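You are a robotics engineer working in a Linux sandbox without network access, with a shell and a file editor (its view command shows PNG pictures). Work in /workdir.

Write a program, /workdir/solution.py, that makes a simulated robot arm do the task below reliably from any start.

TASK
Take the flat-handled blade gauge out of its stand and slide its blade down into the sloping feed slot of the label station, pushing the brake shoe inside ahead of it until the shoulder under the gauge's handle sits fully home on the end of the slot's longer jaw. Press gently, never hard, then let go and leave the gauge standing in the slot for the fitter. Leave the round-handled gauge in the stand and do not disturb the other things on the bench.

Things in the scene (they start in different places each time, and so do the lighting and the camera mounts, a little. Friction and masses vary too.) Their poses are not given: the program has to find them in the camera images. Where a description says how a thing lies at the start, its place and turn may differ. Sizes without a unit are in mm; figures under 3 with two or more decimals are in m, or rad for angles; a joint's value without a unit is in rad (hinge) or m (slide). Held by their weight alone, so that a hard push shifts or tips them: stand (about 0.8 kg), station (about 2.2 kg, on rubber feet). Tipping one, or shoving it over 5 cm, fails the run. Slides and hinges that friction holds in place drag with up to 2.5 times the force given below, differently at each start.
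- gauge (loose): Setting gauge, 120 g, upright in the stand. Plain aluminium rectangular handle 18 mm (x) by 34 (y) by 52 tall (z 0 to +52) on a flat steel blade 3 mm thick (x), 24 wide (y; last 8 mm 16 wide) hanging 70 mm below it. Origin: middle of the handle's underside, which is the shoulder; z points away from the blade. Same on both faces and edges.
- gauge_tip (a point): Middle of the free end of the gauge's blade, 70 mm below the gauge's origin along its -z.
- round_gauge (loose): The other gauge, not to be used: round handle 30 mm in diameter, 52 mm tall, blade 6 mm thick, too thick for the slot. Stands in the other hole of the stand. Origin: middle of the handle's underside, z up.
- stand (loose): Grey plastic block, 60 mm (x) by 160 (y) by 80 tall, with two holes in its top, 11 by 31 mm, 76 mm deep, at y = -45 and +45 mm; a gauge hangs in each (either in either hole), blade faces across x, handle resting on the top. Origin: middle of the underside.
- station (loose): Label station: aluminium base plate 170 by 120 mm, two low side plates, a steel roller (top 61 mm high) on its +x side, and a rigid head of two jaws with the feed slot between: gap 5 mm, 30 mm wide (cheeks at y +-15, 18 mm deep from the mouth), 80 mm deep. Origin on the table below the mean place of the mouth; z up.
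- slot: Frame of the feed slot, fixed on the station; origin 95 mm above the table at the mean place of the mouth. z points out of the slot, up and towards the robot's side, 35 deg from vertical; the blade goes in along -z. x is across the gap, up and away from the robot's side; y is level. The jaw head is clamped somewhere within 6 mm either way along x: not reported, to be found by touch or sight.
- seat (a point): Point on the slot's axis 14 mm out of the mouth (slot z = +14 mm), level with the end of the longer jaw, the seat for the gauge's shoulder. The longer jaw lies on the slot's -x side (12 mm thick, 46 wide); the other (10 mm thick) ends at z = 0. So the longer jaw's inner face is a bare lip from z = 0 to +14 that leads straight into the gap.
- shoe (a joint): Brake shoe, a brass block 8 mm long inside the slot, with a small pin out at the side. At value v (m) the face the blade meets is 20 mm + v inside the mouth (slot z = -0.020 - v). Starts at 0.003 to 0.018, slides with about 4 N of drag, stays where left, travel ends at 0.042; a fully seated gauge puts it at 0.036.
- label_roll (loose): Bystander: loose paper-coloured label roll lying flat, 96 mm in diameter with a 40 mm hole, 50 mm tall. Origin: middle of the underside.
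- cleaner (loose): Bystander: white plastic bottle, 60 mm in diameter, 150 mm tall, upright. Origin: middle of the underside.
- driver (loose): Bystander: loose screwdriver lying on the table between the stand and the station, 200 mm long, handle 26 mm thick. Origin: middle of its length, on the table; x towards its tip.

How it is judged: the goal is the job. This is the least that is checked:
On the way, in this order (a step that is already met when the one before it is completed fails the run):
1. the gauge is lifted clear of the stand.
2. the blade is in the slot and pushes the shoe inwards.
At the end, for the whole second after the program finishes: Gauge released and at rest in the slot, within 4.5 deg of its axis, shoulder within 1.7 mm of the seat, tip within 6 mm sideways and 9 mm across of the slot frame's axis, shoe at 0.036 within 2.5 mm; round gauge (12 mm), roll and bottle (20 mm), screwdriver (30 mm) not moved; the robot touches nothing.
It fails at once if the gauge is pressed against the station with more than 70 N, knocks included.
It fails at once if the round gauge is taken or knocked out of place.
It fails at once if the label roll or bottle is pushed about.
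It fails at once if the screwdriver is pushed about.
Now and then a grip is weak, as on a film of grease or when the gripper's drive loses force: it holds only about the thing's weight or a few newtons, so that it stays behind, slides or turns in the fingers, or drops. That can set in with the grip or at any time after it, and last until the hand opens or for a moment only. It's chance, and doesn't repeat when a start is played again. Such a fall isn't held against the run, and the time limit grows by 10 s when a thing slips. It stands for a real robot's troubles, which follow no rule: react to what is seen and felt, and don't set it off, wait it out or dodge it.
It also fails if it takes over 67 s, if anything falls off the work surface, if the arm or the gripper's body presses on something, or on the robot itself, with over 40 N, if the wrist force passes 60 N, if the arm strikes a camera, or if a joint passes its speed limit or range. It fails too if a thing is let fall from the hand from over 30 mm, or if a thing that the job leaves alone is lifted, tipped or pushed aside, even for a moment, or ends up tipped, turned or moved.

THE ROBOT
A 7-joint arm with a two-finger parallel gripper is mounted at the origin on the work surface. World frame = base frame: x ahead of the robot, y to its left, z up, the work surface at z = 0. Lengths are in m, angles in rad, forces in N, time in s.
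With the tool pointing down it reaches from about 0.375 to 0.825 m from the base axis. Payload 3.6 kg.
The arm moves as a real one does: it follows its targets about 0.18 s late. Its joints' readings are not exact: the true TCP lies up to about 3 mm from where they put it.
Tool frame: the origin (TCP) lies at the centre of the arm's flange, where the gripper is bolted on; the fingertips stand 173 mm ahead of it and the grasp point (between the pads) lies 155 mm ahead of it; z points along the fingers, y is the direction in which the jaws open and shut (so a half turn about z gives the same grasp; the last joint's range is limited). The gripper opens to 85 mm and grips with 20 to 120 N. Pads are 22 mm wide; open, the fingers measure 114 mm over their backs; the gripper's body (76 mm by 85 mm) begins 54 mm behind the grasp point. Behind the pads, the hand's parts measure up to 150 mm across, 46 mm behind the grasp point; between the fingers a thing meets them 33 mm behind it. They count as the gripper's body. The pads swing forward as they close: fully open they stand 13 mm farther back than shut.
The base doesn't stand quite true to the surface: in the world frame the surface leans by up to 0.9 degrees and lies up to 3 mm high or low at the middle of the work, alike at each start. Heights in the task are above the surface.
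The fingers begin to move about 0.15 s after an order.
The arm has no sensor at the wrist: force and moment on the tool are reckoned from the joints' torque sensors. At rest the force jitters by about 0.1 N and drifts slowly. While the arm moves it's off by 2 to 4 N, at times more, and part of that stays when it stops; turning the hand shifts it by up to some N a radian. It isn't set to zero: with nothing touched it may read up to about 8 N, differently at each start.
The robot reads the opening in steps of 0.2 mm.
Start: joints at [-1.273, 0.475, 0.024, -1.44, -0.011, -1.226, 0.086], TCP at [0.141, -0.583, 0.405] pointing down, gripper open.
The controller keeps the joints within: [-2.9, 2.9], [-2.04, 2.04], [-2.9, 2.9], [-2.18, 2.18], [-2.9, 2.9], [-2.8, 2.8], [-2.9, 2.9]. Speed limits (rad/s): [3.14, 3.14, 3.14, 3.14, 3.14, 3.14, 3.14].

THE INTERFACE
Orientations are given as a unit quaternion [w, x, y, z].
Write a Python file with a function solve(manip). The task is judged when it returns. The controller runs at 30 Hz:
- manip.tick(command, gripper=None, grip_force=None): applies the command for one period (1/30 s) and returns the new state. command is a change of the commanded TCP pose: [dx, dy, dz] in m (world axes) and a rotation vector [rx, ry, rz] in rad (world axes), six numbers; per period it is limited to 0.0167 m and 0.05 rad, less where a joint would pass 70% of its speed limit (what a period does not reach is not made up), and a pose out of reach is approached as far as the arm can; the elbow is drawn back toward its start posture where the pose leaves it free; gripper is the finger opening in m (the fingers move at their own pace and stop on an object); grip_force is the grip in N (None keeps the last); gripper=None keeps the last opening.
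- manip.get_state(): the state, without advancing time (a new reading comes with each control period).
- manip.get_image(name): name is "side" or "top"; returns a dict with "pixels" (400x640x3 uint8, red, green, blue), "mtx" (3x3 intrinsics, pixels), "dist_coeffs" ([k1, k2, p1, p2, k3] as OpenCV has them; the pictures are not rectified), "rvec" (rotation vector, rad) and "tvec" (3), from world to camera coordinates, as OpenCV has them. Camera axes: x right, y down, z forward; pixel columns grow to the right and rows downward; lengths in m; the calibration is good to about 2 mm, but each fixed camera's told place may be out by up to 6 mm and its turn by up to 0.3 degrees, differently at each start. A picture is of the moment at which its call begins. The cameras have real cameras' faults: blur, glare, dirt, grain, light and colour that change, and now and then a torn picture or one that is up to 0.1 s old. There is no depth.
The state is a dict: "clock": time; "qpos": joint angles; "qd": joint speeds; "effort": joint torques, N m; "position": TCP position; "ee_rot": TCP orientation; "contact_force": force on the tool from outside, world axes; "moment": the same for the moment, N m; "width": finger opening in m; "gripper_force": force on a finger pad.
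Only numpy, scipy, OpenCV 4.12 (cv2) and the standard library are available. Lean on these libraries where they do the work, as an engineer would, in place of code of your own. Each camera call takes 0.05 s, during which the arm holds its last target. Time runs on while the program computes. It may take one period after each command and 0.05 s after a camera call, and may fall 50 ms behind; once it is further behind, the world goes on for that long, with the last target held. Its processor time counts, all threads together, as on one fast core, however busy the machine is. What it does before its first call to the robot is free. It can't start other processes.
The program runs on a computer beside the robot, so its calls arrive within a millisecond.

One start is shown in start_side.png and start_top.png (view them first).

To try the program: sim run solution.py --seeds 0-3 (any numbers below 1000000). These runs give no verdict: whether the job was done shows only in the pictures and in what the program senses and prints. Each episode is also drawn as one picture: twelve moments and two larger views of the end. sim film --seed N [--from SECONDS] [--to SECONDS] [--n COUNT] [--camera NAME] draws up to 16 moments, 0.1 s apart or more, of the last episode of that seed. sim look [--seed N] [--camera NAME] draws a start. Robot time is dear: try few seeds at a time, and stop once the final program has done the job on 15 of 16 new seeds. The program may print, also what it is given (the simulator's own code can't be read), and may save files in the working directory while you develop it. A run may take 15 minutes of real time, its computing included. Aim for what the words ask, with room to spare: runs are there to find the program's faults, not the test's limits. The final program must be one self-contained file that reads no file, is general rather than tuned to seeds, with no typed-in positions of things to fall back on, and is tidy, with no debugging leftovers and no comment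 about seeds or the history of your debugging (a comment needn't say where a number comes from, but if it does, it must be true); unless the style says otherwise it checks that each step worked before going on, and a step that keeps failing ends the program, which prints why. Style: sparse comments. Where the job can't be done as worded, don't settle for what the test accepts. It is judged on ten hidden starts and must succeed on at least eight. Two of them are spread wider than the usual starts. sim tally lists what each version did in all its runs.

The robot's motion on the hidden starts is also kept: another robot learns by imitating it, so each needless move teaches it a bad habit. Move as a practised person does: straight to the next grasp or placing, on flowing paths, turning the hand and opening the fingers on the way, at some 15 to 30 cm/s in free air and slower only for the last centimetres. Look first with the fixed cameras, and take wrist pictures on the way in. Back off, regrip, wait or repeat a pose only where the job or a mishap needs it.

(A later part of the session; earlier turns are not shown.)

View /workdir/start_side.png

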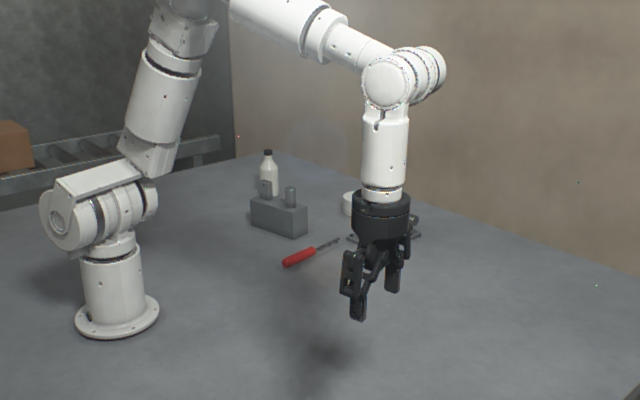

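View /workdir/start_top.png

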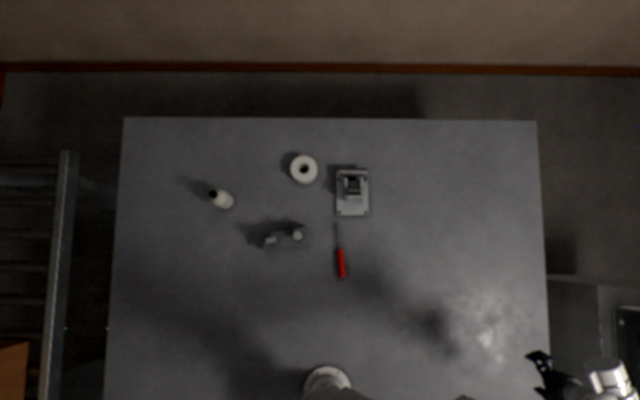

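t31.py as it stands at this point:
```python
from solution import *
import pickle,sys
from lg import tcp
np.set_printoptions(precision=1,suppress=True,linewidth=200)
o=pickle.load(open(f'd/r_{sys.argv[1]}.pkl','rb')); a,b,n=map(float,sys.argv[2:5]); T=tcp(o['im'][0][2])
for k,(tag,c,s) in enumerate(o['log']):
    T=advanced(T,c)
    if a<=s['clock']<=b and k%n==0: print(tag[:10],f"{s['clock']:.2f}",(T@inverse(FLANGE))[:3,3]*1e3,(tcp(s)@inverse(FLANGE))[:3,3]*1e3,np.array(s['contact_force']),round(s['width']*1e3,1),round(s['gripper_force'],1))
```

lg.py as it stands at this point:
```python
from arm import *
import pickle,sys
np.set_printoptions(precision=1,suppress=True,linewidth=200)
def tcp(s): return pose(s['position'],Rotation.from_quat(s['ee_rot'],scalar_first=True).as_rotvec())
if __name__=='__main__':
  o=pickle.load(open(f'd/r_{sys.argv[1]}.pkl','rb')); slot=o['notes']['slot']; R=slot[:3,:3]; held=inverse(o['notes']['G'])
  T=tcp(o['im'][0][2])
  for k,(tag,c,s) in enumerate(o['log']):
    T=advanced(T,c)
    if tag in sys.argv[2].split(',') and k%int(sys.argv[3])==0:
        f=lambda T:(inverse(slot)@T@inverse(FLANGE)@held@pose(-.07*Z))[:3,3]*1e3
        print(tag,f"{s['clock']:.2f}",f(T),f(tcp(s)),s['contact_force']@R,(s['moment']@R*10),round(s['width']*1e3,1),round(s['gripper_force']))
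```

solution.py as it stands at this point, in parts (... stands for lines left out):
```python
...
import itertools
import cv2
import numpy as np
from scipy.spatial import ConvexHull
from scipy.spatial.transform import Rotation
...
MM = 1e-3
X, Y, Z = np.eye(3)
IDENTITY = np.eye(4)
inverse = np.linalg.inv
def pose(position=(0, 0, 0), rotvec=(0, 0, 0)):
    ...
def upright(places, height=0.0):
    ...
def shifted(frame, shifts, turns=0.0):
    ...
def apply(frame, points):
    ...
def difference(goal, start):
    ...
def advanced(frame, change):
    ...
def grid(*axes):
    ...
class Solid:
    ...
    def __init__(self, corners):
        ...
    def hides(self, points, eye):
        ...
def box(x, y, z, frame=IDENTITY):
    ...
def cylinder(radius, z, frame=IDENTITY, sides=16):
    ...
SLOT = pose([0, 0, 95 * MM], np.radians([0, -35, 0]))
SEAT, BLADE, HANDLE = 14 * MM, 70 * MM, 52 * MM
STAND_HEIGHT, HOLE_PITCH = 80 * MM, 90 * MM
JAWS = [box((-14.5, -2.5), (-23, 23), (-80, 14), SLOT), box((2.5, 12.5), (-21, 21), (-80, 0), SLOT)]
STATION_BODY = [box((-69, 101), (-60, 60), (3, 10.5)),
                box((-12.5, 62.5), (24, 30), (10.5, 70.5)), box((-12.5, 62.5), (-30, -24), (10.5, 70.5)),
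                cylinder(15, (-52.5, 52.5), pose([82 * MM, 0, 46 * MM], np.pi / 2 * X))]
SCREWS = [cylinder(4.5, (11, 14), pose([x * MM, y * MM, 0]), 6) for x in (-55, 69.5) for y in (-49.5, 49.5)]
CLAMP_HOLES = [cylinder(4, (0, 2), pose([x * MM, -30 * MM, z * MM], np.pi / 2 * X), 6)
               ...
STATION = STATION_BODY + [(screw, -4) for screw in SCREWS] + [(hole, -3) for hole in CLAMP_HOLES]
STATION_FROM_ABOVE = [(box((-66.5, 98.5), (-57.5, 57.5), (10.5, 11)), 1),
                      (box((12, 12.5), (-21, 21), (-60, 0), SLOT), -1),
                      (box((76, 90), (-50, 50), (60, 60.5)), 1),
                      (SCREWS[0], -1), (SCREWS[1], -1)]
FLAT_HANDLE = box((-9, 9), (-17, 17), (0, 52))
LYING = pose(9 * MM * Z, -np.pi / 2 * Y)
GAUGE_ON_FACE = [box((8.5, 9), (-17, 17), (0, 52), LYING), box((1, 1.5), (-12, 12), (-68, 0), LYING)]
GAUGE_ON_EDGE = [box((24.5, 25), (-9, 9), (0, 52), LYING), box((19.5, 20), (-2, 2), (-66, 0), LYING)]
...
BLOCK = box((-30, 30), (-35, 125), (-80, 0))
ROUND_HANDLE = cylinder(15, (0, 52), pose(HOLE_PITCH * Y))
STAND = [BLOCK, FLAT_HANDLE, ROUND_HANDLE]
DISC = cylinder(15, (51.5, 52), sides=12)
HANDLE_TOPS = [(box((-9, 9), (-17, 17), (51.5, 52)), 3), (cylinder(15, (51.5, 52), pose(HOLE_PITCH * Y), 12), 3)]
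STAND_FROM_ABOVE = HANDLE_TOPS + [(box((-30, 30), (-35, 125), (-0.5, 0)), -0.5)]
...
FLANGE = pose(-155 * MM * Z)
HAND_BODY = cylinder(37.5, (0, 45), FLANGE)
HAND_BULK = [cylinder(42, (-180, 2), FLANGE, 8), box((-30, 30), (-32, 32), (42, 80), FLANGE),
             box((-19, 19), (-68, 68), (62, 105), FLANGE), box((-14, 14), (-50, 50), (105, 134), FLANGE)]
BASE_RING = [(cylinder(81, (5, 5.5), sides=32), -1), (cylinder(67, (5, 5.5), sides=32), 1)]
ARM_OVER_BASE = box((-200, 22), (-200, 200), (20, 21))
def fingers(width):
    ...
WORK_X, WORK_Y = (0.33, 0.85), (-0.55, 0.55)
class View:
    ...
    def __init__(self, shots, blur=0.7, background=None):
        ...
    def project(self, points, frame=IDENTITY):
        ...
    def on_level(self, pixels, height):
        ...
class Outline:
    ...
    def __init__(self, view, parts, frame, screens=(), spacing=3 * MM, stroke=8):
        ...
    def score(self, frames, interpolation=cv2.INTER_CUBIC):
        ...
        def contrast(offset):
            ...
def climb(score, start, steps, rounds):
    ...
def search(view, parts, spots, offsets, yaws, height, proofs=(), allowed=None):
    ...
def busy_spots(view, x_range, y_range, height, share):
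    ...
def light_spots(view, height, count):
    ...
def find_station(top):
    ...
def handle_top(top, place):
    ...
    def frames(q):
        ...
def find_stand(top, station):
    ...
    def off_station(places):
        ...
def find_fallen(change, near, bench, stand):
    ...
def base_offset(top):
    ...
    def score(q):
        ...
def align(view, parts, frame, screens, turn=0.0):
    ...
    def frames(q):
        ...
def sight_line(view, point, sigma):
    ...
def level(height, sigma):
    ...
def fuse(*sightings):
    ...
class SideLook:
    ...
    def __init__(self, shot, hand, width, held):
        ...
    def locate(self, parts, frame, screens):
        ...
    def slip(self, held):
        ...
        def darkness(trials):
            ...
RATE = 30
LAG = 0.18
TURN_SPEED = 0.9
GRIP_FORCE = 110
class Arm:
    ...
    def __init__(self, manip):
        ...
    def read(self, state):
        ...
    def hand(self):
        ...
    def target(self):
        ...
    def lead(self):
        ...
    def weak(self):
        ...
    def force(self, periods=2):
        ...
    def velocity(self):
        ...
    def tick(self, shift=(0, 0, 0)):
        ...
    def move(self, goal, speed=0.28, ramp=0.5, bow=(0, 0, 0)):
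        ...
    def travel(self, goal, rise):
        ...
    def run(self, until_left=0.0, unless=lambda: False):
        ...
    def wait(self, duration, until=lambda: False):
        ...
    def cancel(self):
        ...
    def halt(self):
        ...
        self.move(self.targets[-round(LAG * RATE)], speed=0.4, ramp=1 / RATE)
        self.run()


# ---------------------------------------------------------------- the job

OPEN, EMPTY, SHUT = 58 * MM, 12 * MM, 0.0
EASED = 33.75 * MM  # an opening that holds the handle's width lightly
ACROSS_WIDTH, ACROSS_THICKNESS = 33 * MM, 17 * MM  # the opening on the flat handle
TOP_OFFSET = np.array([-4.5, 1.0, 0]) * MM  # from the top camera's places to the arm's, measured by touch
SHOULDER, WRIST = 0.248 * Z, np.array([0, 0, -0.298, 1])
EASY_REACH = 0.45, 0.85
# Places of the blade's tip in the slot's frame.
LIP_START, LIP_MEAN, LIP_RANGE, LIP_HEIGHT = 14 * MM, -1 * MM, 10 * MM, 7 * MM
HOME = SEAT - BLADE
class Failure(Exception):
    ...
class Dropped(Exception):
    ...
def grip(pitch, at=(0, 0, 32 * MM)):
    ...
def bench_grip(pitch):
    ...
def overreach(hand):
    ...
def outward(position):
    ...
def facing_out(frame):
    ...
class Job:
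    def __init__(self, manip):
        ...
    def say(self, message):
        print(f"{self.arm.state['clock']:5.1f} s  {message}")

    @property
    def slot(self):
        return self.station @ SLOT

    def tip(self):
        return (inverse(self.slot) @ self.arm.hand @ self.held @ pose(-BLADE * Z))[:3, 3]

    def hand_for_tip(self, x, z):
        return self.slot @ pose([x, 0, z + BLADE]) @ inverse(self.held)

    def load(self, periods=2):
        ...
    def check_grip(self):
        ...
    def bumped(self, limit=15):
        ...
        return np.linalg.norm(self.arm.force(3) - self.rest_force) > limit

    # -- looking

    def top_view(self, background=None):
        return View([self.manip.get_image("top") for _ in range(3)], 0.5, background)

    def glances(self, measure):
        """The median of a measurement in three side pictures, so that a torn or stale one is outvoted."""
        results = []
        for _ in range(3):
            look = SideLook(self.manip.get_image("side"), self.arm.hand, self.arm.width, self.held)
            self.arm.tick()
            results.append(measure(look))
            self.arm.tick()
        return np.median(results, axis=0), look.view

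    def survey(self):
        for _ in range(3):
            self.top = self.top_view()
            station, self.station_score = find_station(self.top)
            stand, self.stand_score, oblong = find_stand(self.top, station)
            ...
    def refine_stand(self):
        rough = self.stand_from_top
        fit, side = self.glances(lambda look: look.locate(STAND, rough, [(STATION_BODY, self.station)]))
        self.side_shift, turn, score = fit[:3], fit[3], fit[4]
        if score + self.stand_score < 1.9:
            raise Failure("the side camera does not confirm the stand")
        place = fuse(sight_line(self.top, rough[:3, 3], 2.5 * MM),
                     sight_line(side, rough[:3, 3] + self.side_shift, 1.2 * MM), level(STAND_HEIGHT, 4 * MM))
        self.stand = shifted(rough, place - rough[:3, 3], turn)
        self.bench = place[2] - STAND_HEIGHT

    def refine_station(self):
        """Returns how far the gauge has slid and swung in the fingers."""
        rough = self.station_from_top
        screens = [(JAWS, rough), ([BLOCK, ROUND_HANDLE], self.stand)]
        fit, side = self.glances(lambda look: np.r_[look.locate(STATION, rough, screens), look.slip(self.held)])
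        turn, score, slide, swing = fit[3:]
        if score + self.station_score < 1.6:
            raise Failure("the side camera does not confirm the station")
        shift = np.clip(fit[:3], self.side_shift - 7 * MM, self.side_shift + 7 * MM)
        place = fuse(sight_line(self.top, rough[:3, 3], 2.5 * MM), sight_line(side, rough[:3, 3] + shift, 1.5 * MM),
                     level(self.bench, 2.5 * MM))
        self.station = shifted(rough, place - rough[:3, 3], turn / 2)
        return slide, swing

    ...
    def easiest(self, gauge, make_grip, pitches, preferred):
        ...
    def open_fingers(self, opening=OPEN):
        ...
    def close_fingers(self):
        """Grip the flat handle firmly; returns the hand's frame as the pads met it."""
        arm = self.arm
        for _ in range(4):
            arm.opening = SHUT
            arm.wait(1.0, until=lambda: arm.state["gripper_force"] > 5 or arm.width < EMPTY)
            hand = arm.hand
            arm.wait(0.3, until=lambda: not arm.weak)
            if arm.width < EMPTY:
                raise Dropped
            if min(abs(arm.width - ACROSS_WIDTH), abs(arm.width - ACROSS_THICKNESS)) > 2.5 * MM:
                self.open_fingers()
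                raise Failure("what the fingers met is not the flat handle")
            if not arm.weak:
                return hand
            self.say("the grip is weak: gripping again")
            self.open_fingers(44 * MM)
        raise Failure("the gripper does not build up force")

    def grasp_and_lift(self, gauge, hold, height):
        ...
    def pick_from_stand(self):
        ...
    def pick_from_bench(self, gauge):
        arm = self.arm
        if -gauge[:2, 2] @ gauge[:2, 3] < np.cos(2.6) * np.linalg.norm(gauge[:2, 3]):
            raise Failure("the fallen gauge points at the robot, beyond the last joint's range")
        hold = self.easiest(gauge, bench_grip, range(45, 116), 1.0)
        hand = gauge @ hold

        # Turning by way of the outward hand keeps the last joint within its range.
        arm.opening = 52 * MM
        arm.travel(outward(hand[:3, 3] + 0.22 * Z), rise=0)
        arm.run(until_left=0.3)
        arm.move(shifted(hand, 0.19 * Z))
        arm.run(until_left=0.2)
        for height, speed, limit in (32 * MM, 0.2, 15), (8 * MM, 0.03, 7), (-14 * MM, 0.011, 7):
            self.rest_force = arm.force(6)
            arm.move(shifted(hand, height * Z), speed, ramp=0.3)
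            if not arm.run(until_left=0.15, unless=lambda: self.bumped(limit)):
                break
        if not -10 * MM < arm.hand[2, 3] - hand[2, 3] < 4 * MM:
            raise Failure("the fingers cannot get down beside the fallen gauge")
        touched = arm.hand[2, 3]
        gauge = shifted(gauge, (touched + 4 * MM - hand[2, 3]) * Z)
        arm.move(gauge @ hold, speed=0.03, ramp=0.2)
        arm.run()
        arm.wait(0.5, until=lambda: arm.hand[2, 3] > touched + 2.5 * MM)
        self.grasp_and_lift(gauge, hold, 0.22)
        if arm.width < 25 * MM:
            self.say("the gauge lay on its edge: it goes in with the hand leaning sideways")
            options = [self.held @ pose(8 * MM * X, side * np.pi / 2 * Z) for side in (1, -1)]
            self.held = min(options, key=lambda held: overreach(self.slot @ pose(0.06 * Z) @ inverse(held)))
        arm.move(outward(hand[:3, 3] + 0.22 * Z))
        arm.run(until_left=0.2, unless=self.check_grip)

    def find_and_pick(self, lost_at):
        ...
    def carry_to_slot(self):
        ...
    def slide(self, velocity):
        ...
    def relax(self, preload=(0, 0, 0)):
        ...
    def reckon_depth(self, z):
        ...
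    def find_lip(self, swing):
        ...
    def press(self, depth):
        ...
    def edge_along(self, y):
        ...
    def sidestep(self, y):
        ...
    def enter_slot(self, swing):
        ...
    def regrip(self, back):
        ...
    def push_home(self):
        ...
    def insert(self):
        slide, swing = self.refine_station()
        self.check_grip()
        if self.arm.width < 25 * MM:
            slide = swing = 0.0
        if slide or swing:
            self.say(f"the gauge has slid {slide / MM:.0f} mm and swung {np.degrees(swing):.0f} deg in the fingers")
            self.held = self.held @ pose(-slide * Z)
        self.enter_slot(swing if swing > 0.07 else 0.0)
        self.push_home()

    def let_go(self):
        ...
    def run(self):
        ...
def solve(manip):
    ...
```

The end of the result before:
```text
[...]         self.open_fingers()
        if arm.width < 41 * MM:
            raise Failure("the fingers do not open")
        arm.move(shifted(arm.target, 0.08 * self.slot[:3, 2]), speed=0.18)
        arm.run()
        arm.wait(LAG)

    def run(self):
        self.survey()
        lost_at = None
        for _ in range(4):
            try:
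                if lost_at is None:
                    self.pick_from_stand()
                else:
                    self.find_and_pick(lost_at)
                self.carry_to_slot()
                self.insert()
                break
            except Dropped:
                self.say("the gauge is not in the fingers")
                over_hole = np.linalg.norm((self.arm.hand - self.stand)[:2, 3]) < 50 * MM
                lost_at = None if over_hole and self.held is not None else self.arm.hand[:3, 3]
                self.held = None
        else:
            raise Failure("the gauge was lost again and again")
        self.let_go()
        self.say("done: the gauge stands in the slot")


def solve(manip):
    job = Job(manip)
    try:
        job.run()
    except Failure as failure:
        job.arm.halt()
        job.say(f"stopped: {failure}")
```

```bash
cd /workdir && python - <<'E'
s=open('solution.py').read()
def rep(a,b):
    global s
    assert s.count(a)==1,(s.count(a),a)
    s=s.replace(a,b)
rep('''    def glances(self, measure):
        """The median of a measurement in three side pictures, so that a torn or stale one is outvoted."""
        results = []
        for _ in range(3):
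            look = SideLook(self.manip.get_image("side"), self.arm.hand, self.arm.width, self.held)
            self.arm.tick()
            results.append(measure(look))
            self.arm.tick()
        return np.median(results, axis=0), look.view
''','''    def glances(self, name, measure, least_score):
        """The median of a fit in three side pictures, so that a torn or stale one is outvoted."""
        results = []
        for _ in range(9):
            look = SideLook(self.manip.get_image("side"), self.arm.hand, self.arm.width, self.held)
            self.arm.tick()
            results.append(measure(look))
            self.arm.tick()
            fit = np.median(results[-3:], axis=0)
            if len(results) >= 3 and fit[4] > least_score:
                return fit, look.view
        raise Failure(f"the side camera does not confirm the {name}")
''')
rep('''        fit, side = self.glances(lambda look: look.locate(STAND, rough, [(STATION_BODY, self.station)]))
        self.side_shift, turn, score = fit[:3], fit[3], fit[4]
        if score + self.stand_score < 1.9:
            raise Failure("the side camera does not confirm the stand")
''','''        screens = [(STATION_BODY, self.station)]
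        fit, side = self.glances("stand", lambda look: look.locate(STAND, rough, screens), 1.9 - self.stand_score)
        self.side_shift, turn = fit[:3], fit[3]
''')
rep('''        fit, side = self.glances(lambda look: np.r_[look.locate(STATION, rough, screens), look.slip(self.held)])
        turn, score, slide, swing = fit[3:]
        if score + self.station_score < 1.6:
            raise Failure("the side camera does not confirm the station")
''','''        fit, side = self.glances("station",
                                 lambda look: np.r_[look.locate(STATION, rough, screens), look.slip(self.held)],
                                 1.6 - self.station_score)
        turn, _, slide, swing = fit[3:]
''')
rep('''        return slide, swing
''','''        return (0.0, 0.0) if self.held_by_thickness else (slide, swing)
''')
rep('''        if self.arm.width < 25 * MM:
            slide = swing = 0.0
''','')
rep("        if arm.width < 25 * MM:\n","        if self.held_by_thickness:\n")
rep('''    def tip(self):''','''    @property
    def held_by_thickness(self):
        return self.arm.width < (ACROSS_WIDTH + ACROSS_THICKNESS) / 2

    def tip(self):''')
rep('''            if min(abs(arm.width - ACROSS_WIDTH), abs(arm.width - ACROSS_THICKNESS)) > 2.5 * MM:
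                self.open_fingers()
                raise Failure("what the fingers met is not the flat handle")
            if not arm.weak:
                return hand
''','''            if not arm.weak:
                if min(abs(arm.width - ACROSS_WIDTH), abs(arm.width - ACROSS_THICKNESS)) < 2.5 * MM:
                    return hand
                self.open_fingers()
                raise Failure("what the fingers met is not the flat handle")
''')
rep("# an opening that holds","# an opening that holds")
open('solution.py','w').write(s)
E
awk 'length>120' solution.py; sim run solution.py --seeds 30-35
```

```text
seed 30: ran (15.13 s, 0.22 s of it while the program computed)
  peaks (forces smoothed over 0.04 s; joint_speed as a share of its limit): {'wrist_N': 20.71, 'joint_speed': 0.24}
  printed:
     12.5 s  seated with 20 N, -0.0 mm from the expected depth
     13.8 s  done: the gauge stands in the slot
seed 31: ran (16.45 s, 0.23 s of it while the program computed)
  peaks (forces smoothed over 0.04 s; joint_speed as a share of its limit): {'wrist_N': 16.21, 'joint_speed': 0.26}
  printed:
     13.8 s  seated with 19 N, +0.0 mm from the expected depth
     15.2 s  done: the gauge stands in the slot
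seed 32: ran (17.39 s, 0.21 s of it while the program computed)
  peaks (forces smoothed over 0.04 s; joint_speed as a share of its limit): {'wrist_N': 25.83, 'joint_speed': 0.28}
  printed:
     14.8 s  seated with 26 N, -0.5 mm from the expected depth
     16.1 s  done: the gauge stands in the slot
seed 33: ran (17.27 s, 0.23 s of it while the program computed)
  peaks (forces smoothed over 0.04 s; joint_speed as a share of its limit): {'wrist_N': 21.15, 'joint_speed': 0.21}
  printed:
     14.6 s  seated with 22 N, -1.4 mm from the expected depth
     16.0 s  done: the gauge stands in the slot
seed 34: ran (15.57 s, 0.19 s of it while the program computed)
  peaks (forces smoothed over 0.04 s; joint_speed as a share of its limit): {'wrist_N': 23.61, 'joint_speed': 0.34}
  printed:
     12.9 s  seated with 23 N, -0.7 mm from the expected depth
     14.3 s  done: the gauge stands in the slot
seed 35: ran (17.58 s, 0.17 s of it while the program computed)
  peaks (forces smoothed over 0.04 s; joint_speed as a share of its limit): {'wrist_N': 19.38, 'joint_speed': 0.34}
  printed:
     14.9 s  seated with 19 N, -1.4 mm from the expected depth
     16.3 s  done: the gauge stands in the slot
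seed 30 drawn, picture: /workdir/pics/film_57_30.png
seed 31 drawn, picture: /workdir/pics/film_57_31.png
seed 32 drawn, picture: /workdir/pics/film_57_32.png
seed 33 drawn, picture: /workdir/pics/film_57_33.png
seed 34 drawn, picture: /workdir/pics/film_57_34.png
seed 35 drawn, picture: /workdir/pics/film_57_35.png
6 run
```

```bash
cd /workdir && sim run solution.py --seeds 36-40
```

```text
seed 36: ran (15.56 s, 0.21 s of it while the program computed)
  peaks (forces smoothed over 0.04 s; joint_speed as a share of its limit): {'wrist_N': 20.34, 'joint_speed': 0.36}
  printed:
     12.9 s  seated with 23 N, +2.1 mm from the expected depth
     14.3 s  done: the gauge stands in the slot
seed 37: ran (7.23 s, 0.2 s of it while the program computed)
  peaks (forces smoothed over 0.04 s; joint_speed as a share of its limit): {'wrist_N': 9.57, 'joint_speed': 0.17}
  printed:
      5.9 s  stopped: what the fingers met is not the flat handle
seed 38: ran (15.61 s, 0.19 s of it while the program computed)
  peaks (forces smoothed over 0.04 s; joint_speed as a share of its limit): {'wrist_N': 18.74, 'joint_speed': 0.32}
  printed:
     13.0 s  seated with 16 N, +1.6 mm from the expected depth
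     14.3 s  done: the gauge stands in the slot
seed 39: ran (16.13 s, 0.18 s of it while the program computed)
  peaks (forces smoothed over 0.04 s; joint_speed as a share of its limit): {'wrist_N': 25.39, 'joint_speed': 0.4}
  printed:
     13.5 s  seated with 25 N, +1.2 mm from the expected depth
     14.8 s  done: the gauge stands in the slot
seed 40: ran (16.02 s, 0.2 s of it while the program computed)
  peaks (forces smoothed over 0.04 s; joint_speed as a share of its limit): {'wrist_N': 19.31, 'joint_speed': 0.23}
  printed:
     13.4 s  seated with 20 N, -0.4 mm from the expected depth
     14.7 s  done: the gauge stands in the slot
seed 36 drawn, picture: /workdir/pics/film_62_36.png
seed 37 drawn, picture: /workdir/pics/film_62_37.png
seed 38 drawn, picture: /workdir/pics/film_62_38.png
seed 39 drawn, picture: /workdir/pics/film_62_39.png
seed 40 drawn, picture: /workdir/pics/film_62_40.png
5 run
```

View /workdir/pics/film_62_37.png

```bash
cd /workdir && sim tally | tail -3; cat f0.py; sim run f0.py --seeds 37
```

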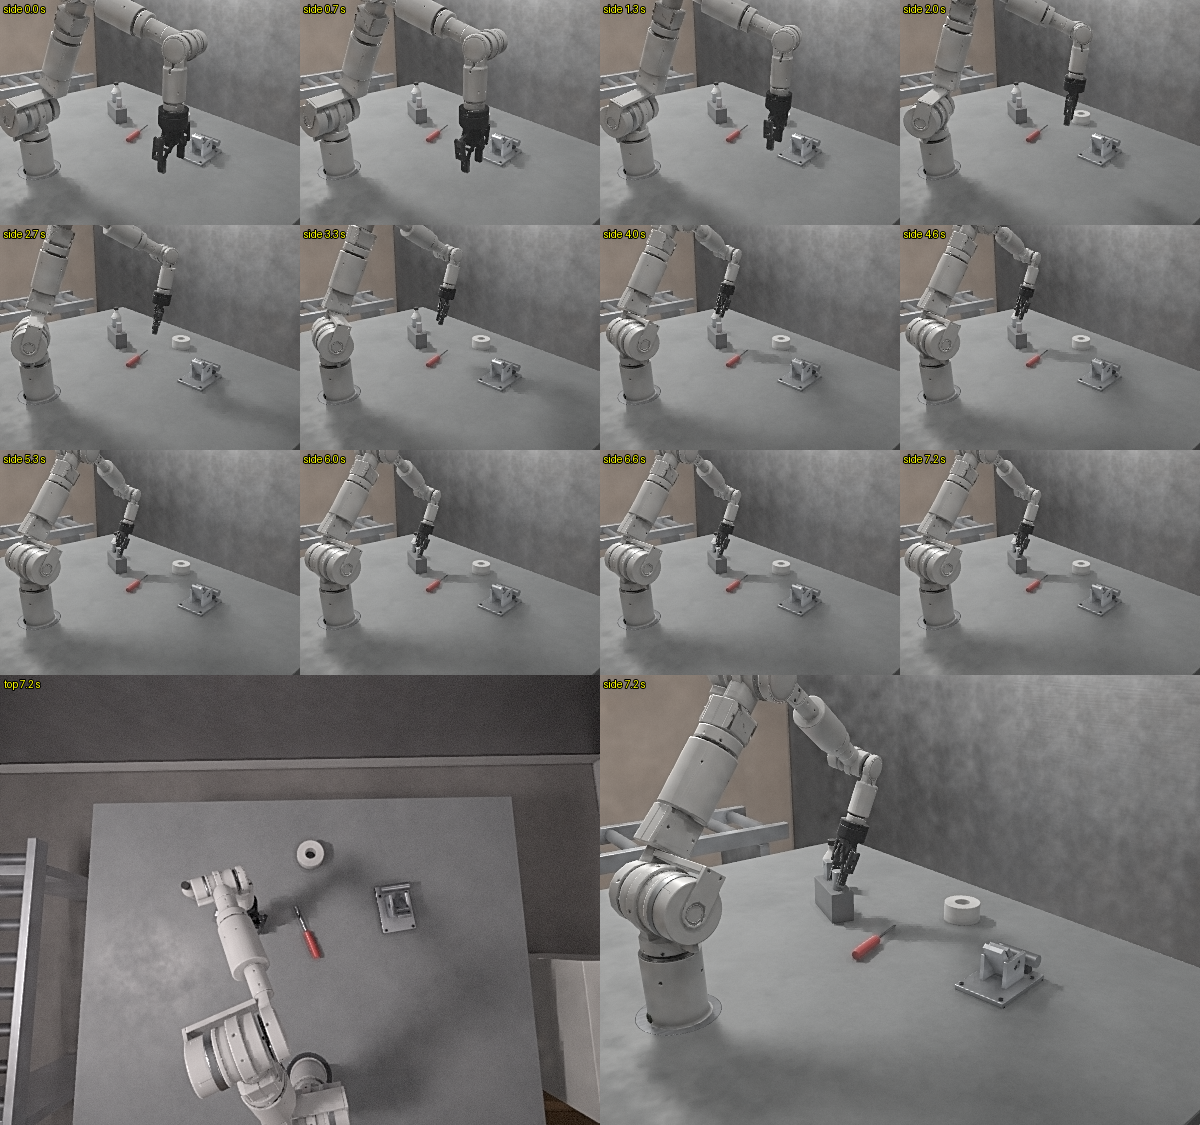

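```text
version 16, fi.py: 4 runs, on seeds 16,20; peak wrist force 18 N, highest fall 152 mm, largest shift of a thing to be left alone 0 mm
version 17, solution.py: 4 runs, on seeds 20-23; peak wrist force 20 N, highest fall 0 mm, largest shift of a thing to be left alone 1 mm
version 18, solution.py as it stands: 11 runs, on seeds 30-40; peak wrist force 26 N, highest fall 0 mm, largest shift of a thing to be left alone 3 mm
import sys; sys.path.insert(0,'/workdir')
import fault
def solve(m): fault.run(m,None,0,0,0)
seed 37: ran (7.27 s, 0.23 s of it while the program computed)
  peaks (forces smoothed over 0.04 s; joint_speed as a share of its limit): {'wrist_N': 9.57, 'joint_speed': 0.18}
  printed:
      6.0 s  stopped: what the fingers met is not the flat handle
    key 612225
seed 37 drawn, picture: /workdir/pics/film_63_37.png
1 run
```

```bash
cd /workdir && python t31.py 612225 4.6 6.2 2; cat > t32.py <<'E'
from solution import *
import pickle,dev,sys
from lg import tcp
np.set_printoptions(precision=1,suppress=True,linewidth=200)
key=sys.argv[1]
o=pickle.load(open(f'd/r_{key}.pkl','rb')); tops=[x[3] for x in o['im'] if x[0]=='top']
top=View(tops[:3],.5); st,s1=find_station(top); sd,s2,ob=find_stand(top,st); sh=TOP_OFFSET-base_offset(top); print(s1,s2,ob,sh*1e3,sd[:3,3]*1e3,np.degrees(np.arctan2(sd[1,0],sd[0,0])))
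top.pixel=lambda p:np.ravel(top.project([p]))
ims=[dev.draw(top,[(Outline(top,STAND,sd,spacing=.005),sd)],(sd@pose([0,.045,0]))[:3,3],r=45,z=6)]
rough=shifted(sd,sh)
for x in [x for x in o['im'] if x[1]=='pre'][:3]:
    L=SideLook(x[3],tcp(x[2])@inverse(FLANGE),x[2]['width'],None); f=L.locate(STAND,rough,[]); print(L.error*1e3,f*[1e3,1e3,1e3,57.3,1])
    g=shifted(rough,L.error+f[:3],f[3]); L.view.pixel=lambda p:np.ravel(L.view.project([p]))
    ims.append(dev.draw(L.view,[(Outline(L.view,STAND,g,L.screens,spacing=.005),g),(Outline(L.view,fingers(.058)+[HAND_BODY],L.hand,spacing=.005),L.hand)],g[:3,3]+[0,0,.05],r=45,z=6))
cv2.imwrite('d/b.png',dev.tile(ims,2))
E
python t32.py 612225
```

View /workdir/d/b.png

```text
pick_from_ 4.63 [526.4 196.9 162.6] [528.4 196.5 175.7] [-0.7 -0.7 -0.8] 58.0 0.0
pick_from_ 4.70 [526.3 197.  155.6] [528.2 196.6 171.5] [-1.8  0.8 -1.5] 58.0 0.0
pick_from_ 4.77 [526.2 197.1 148.4] [527.7 196.6 166.1] [-1.3  0.8 -0.4] 58.0 0.0
pick_from_ 4.83 [526.1 197.2 141.6] [527.3 196.7 159.7] [ 0.9 -0.1 -1.5] 58.0 0.0
pick_from_ 4.90 [525.9 197.3 135.2] [526.9 196.8 153. ] [-1.3 -0.6 -0.7] 58.0 0.0
pick_from_ 4.97 [525.8 197.4 128.9] [526.6 196.9 146.2] [-0.1 -0.7 -1.4] 58.0 0.0
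pick_from_ 5.03 [525.7 197.5 123.1] [526.3 197.  139.7] [-0.9 -0.2 -1.3] 58.0 0.0
pick_from_ 5.10 [525.6 197.6 118.6] [526.1 197.1 133.3] [-0.5 -3.2 -1.3] 58.0 0.0
pick_from_ 5.17 [525.5 197.6 115.9] [525.9 197.1 127.5] [-0.8 -0.5  0.1] 58.0 0.0
pick_from_ 5.23 [525.5 197.6 114.9] [525.7 197.2 122.7] [-0.2 -0.7 -0.3] 58.0 0.0
pick_from_ 5.30 [525.5 197.6 114.7] [525.6 197.2 119.3] [ 0.  -0.3 -0.5] 58.0 0.0
grasp_and_ 5.37 [525.5 197.6 114.7] [525.6 197.3 117.3] [ 0.4 -0.2 -0.4] 58.0 0.0
grasp_and_ 5.43 [525.5 197.6 114.7] [525.6 197.3 116.2] [ 0.4 -0.6 -0.7] 58.0 0.0
grasp_and_ 5.50 [525.5 197.6 114.7] [525.4 197.3 115.7] [ 0.2 -0.3 -1.1] 52.2 0.0
grasp_and_ 5.57 [525.5 197.6 114.7] [525.2 197.2 115.3] [ 1.1 -0.9 -1.3] 42.4 0.0
grasp_and_ 5.63 [525.5 197.6 114.7] [524.9 197.  115. ] [ 1.7 -1.3  0.8] 32.2 0.7
grasp_and_ 5.70 [525.5 197.6 114.7] [524.9 196.9 115.2] [ 3.2 -0.3 13.4] 27.9 108.1
grasp_and_ 5.77 [525.5 197.6 114.7] [524.9 196.9 115.2] [ 3.1 -0.4 10.7] 27.9 108.1
grasp_and_ 5.83 [525.5 197.6 114.7] [524.7 196.9 115.1] [ 1.5 -0.8  0.5] 29.5 24.2
grasp_and_ 5.90 [525.5 197.6 114.7] [524.1 196.9 114.4] [ 0.1 -0.7 -1.1] 38.8 0.0
 5.97 [525.5 197.6 114.7] [524.2 197.  114.2] [-0.5 -0.4 -1. ] 48.8 0.0
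1.650702191381279 1.1450264371324388 1.5253333333333332 [-4.2  4.   0. ] [530.7 192.9  80. ] -17.1858391858387
[-0.6 -0.3 -1.9] [-2.3  2.6  2.  -1.4  1.6]
[-2.3  0.6 -2.8] [-0.6  1.7  2.6 -1.5  1.6]
[-2.7  0.6 -3.2] [-0.3  1.6  3.1 -1.4  1.6]
```

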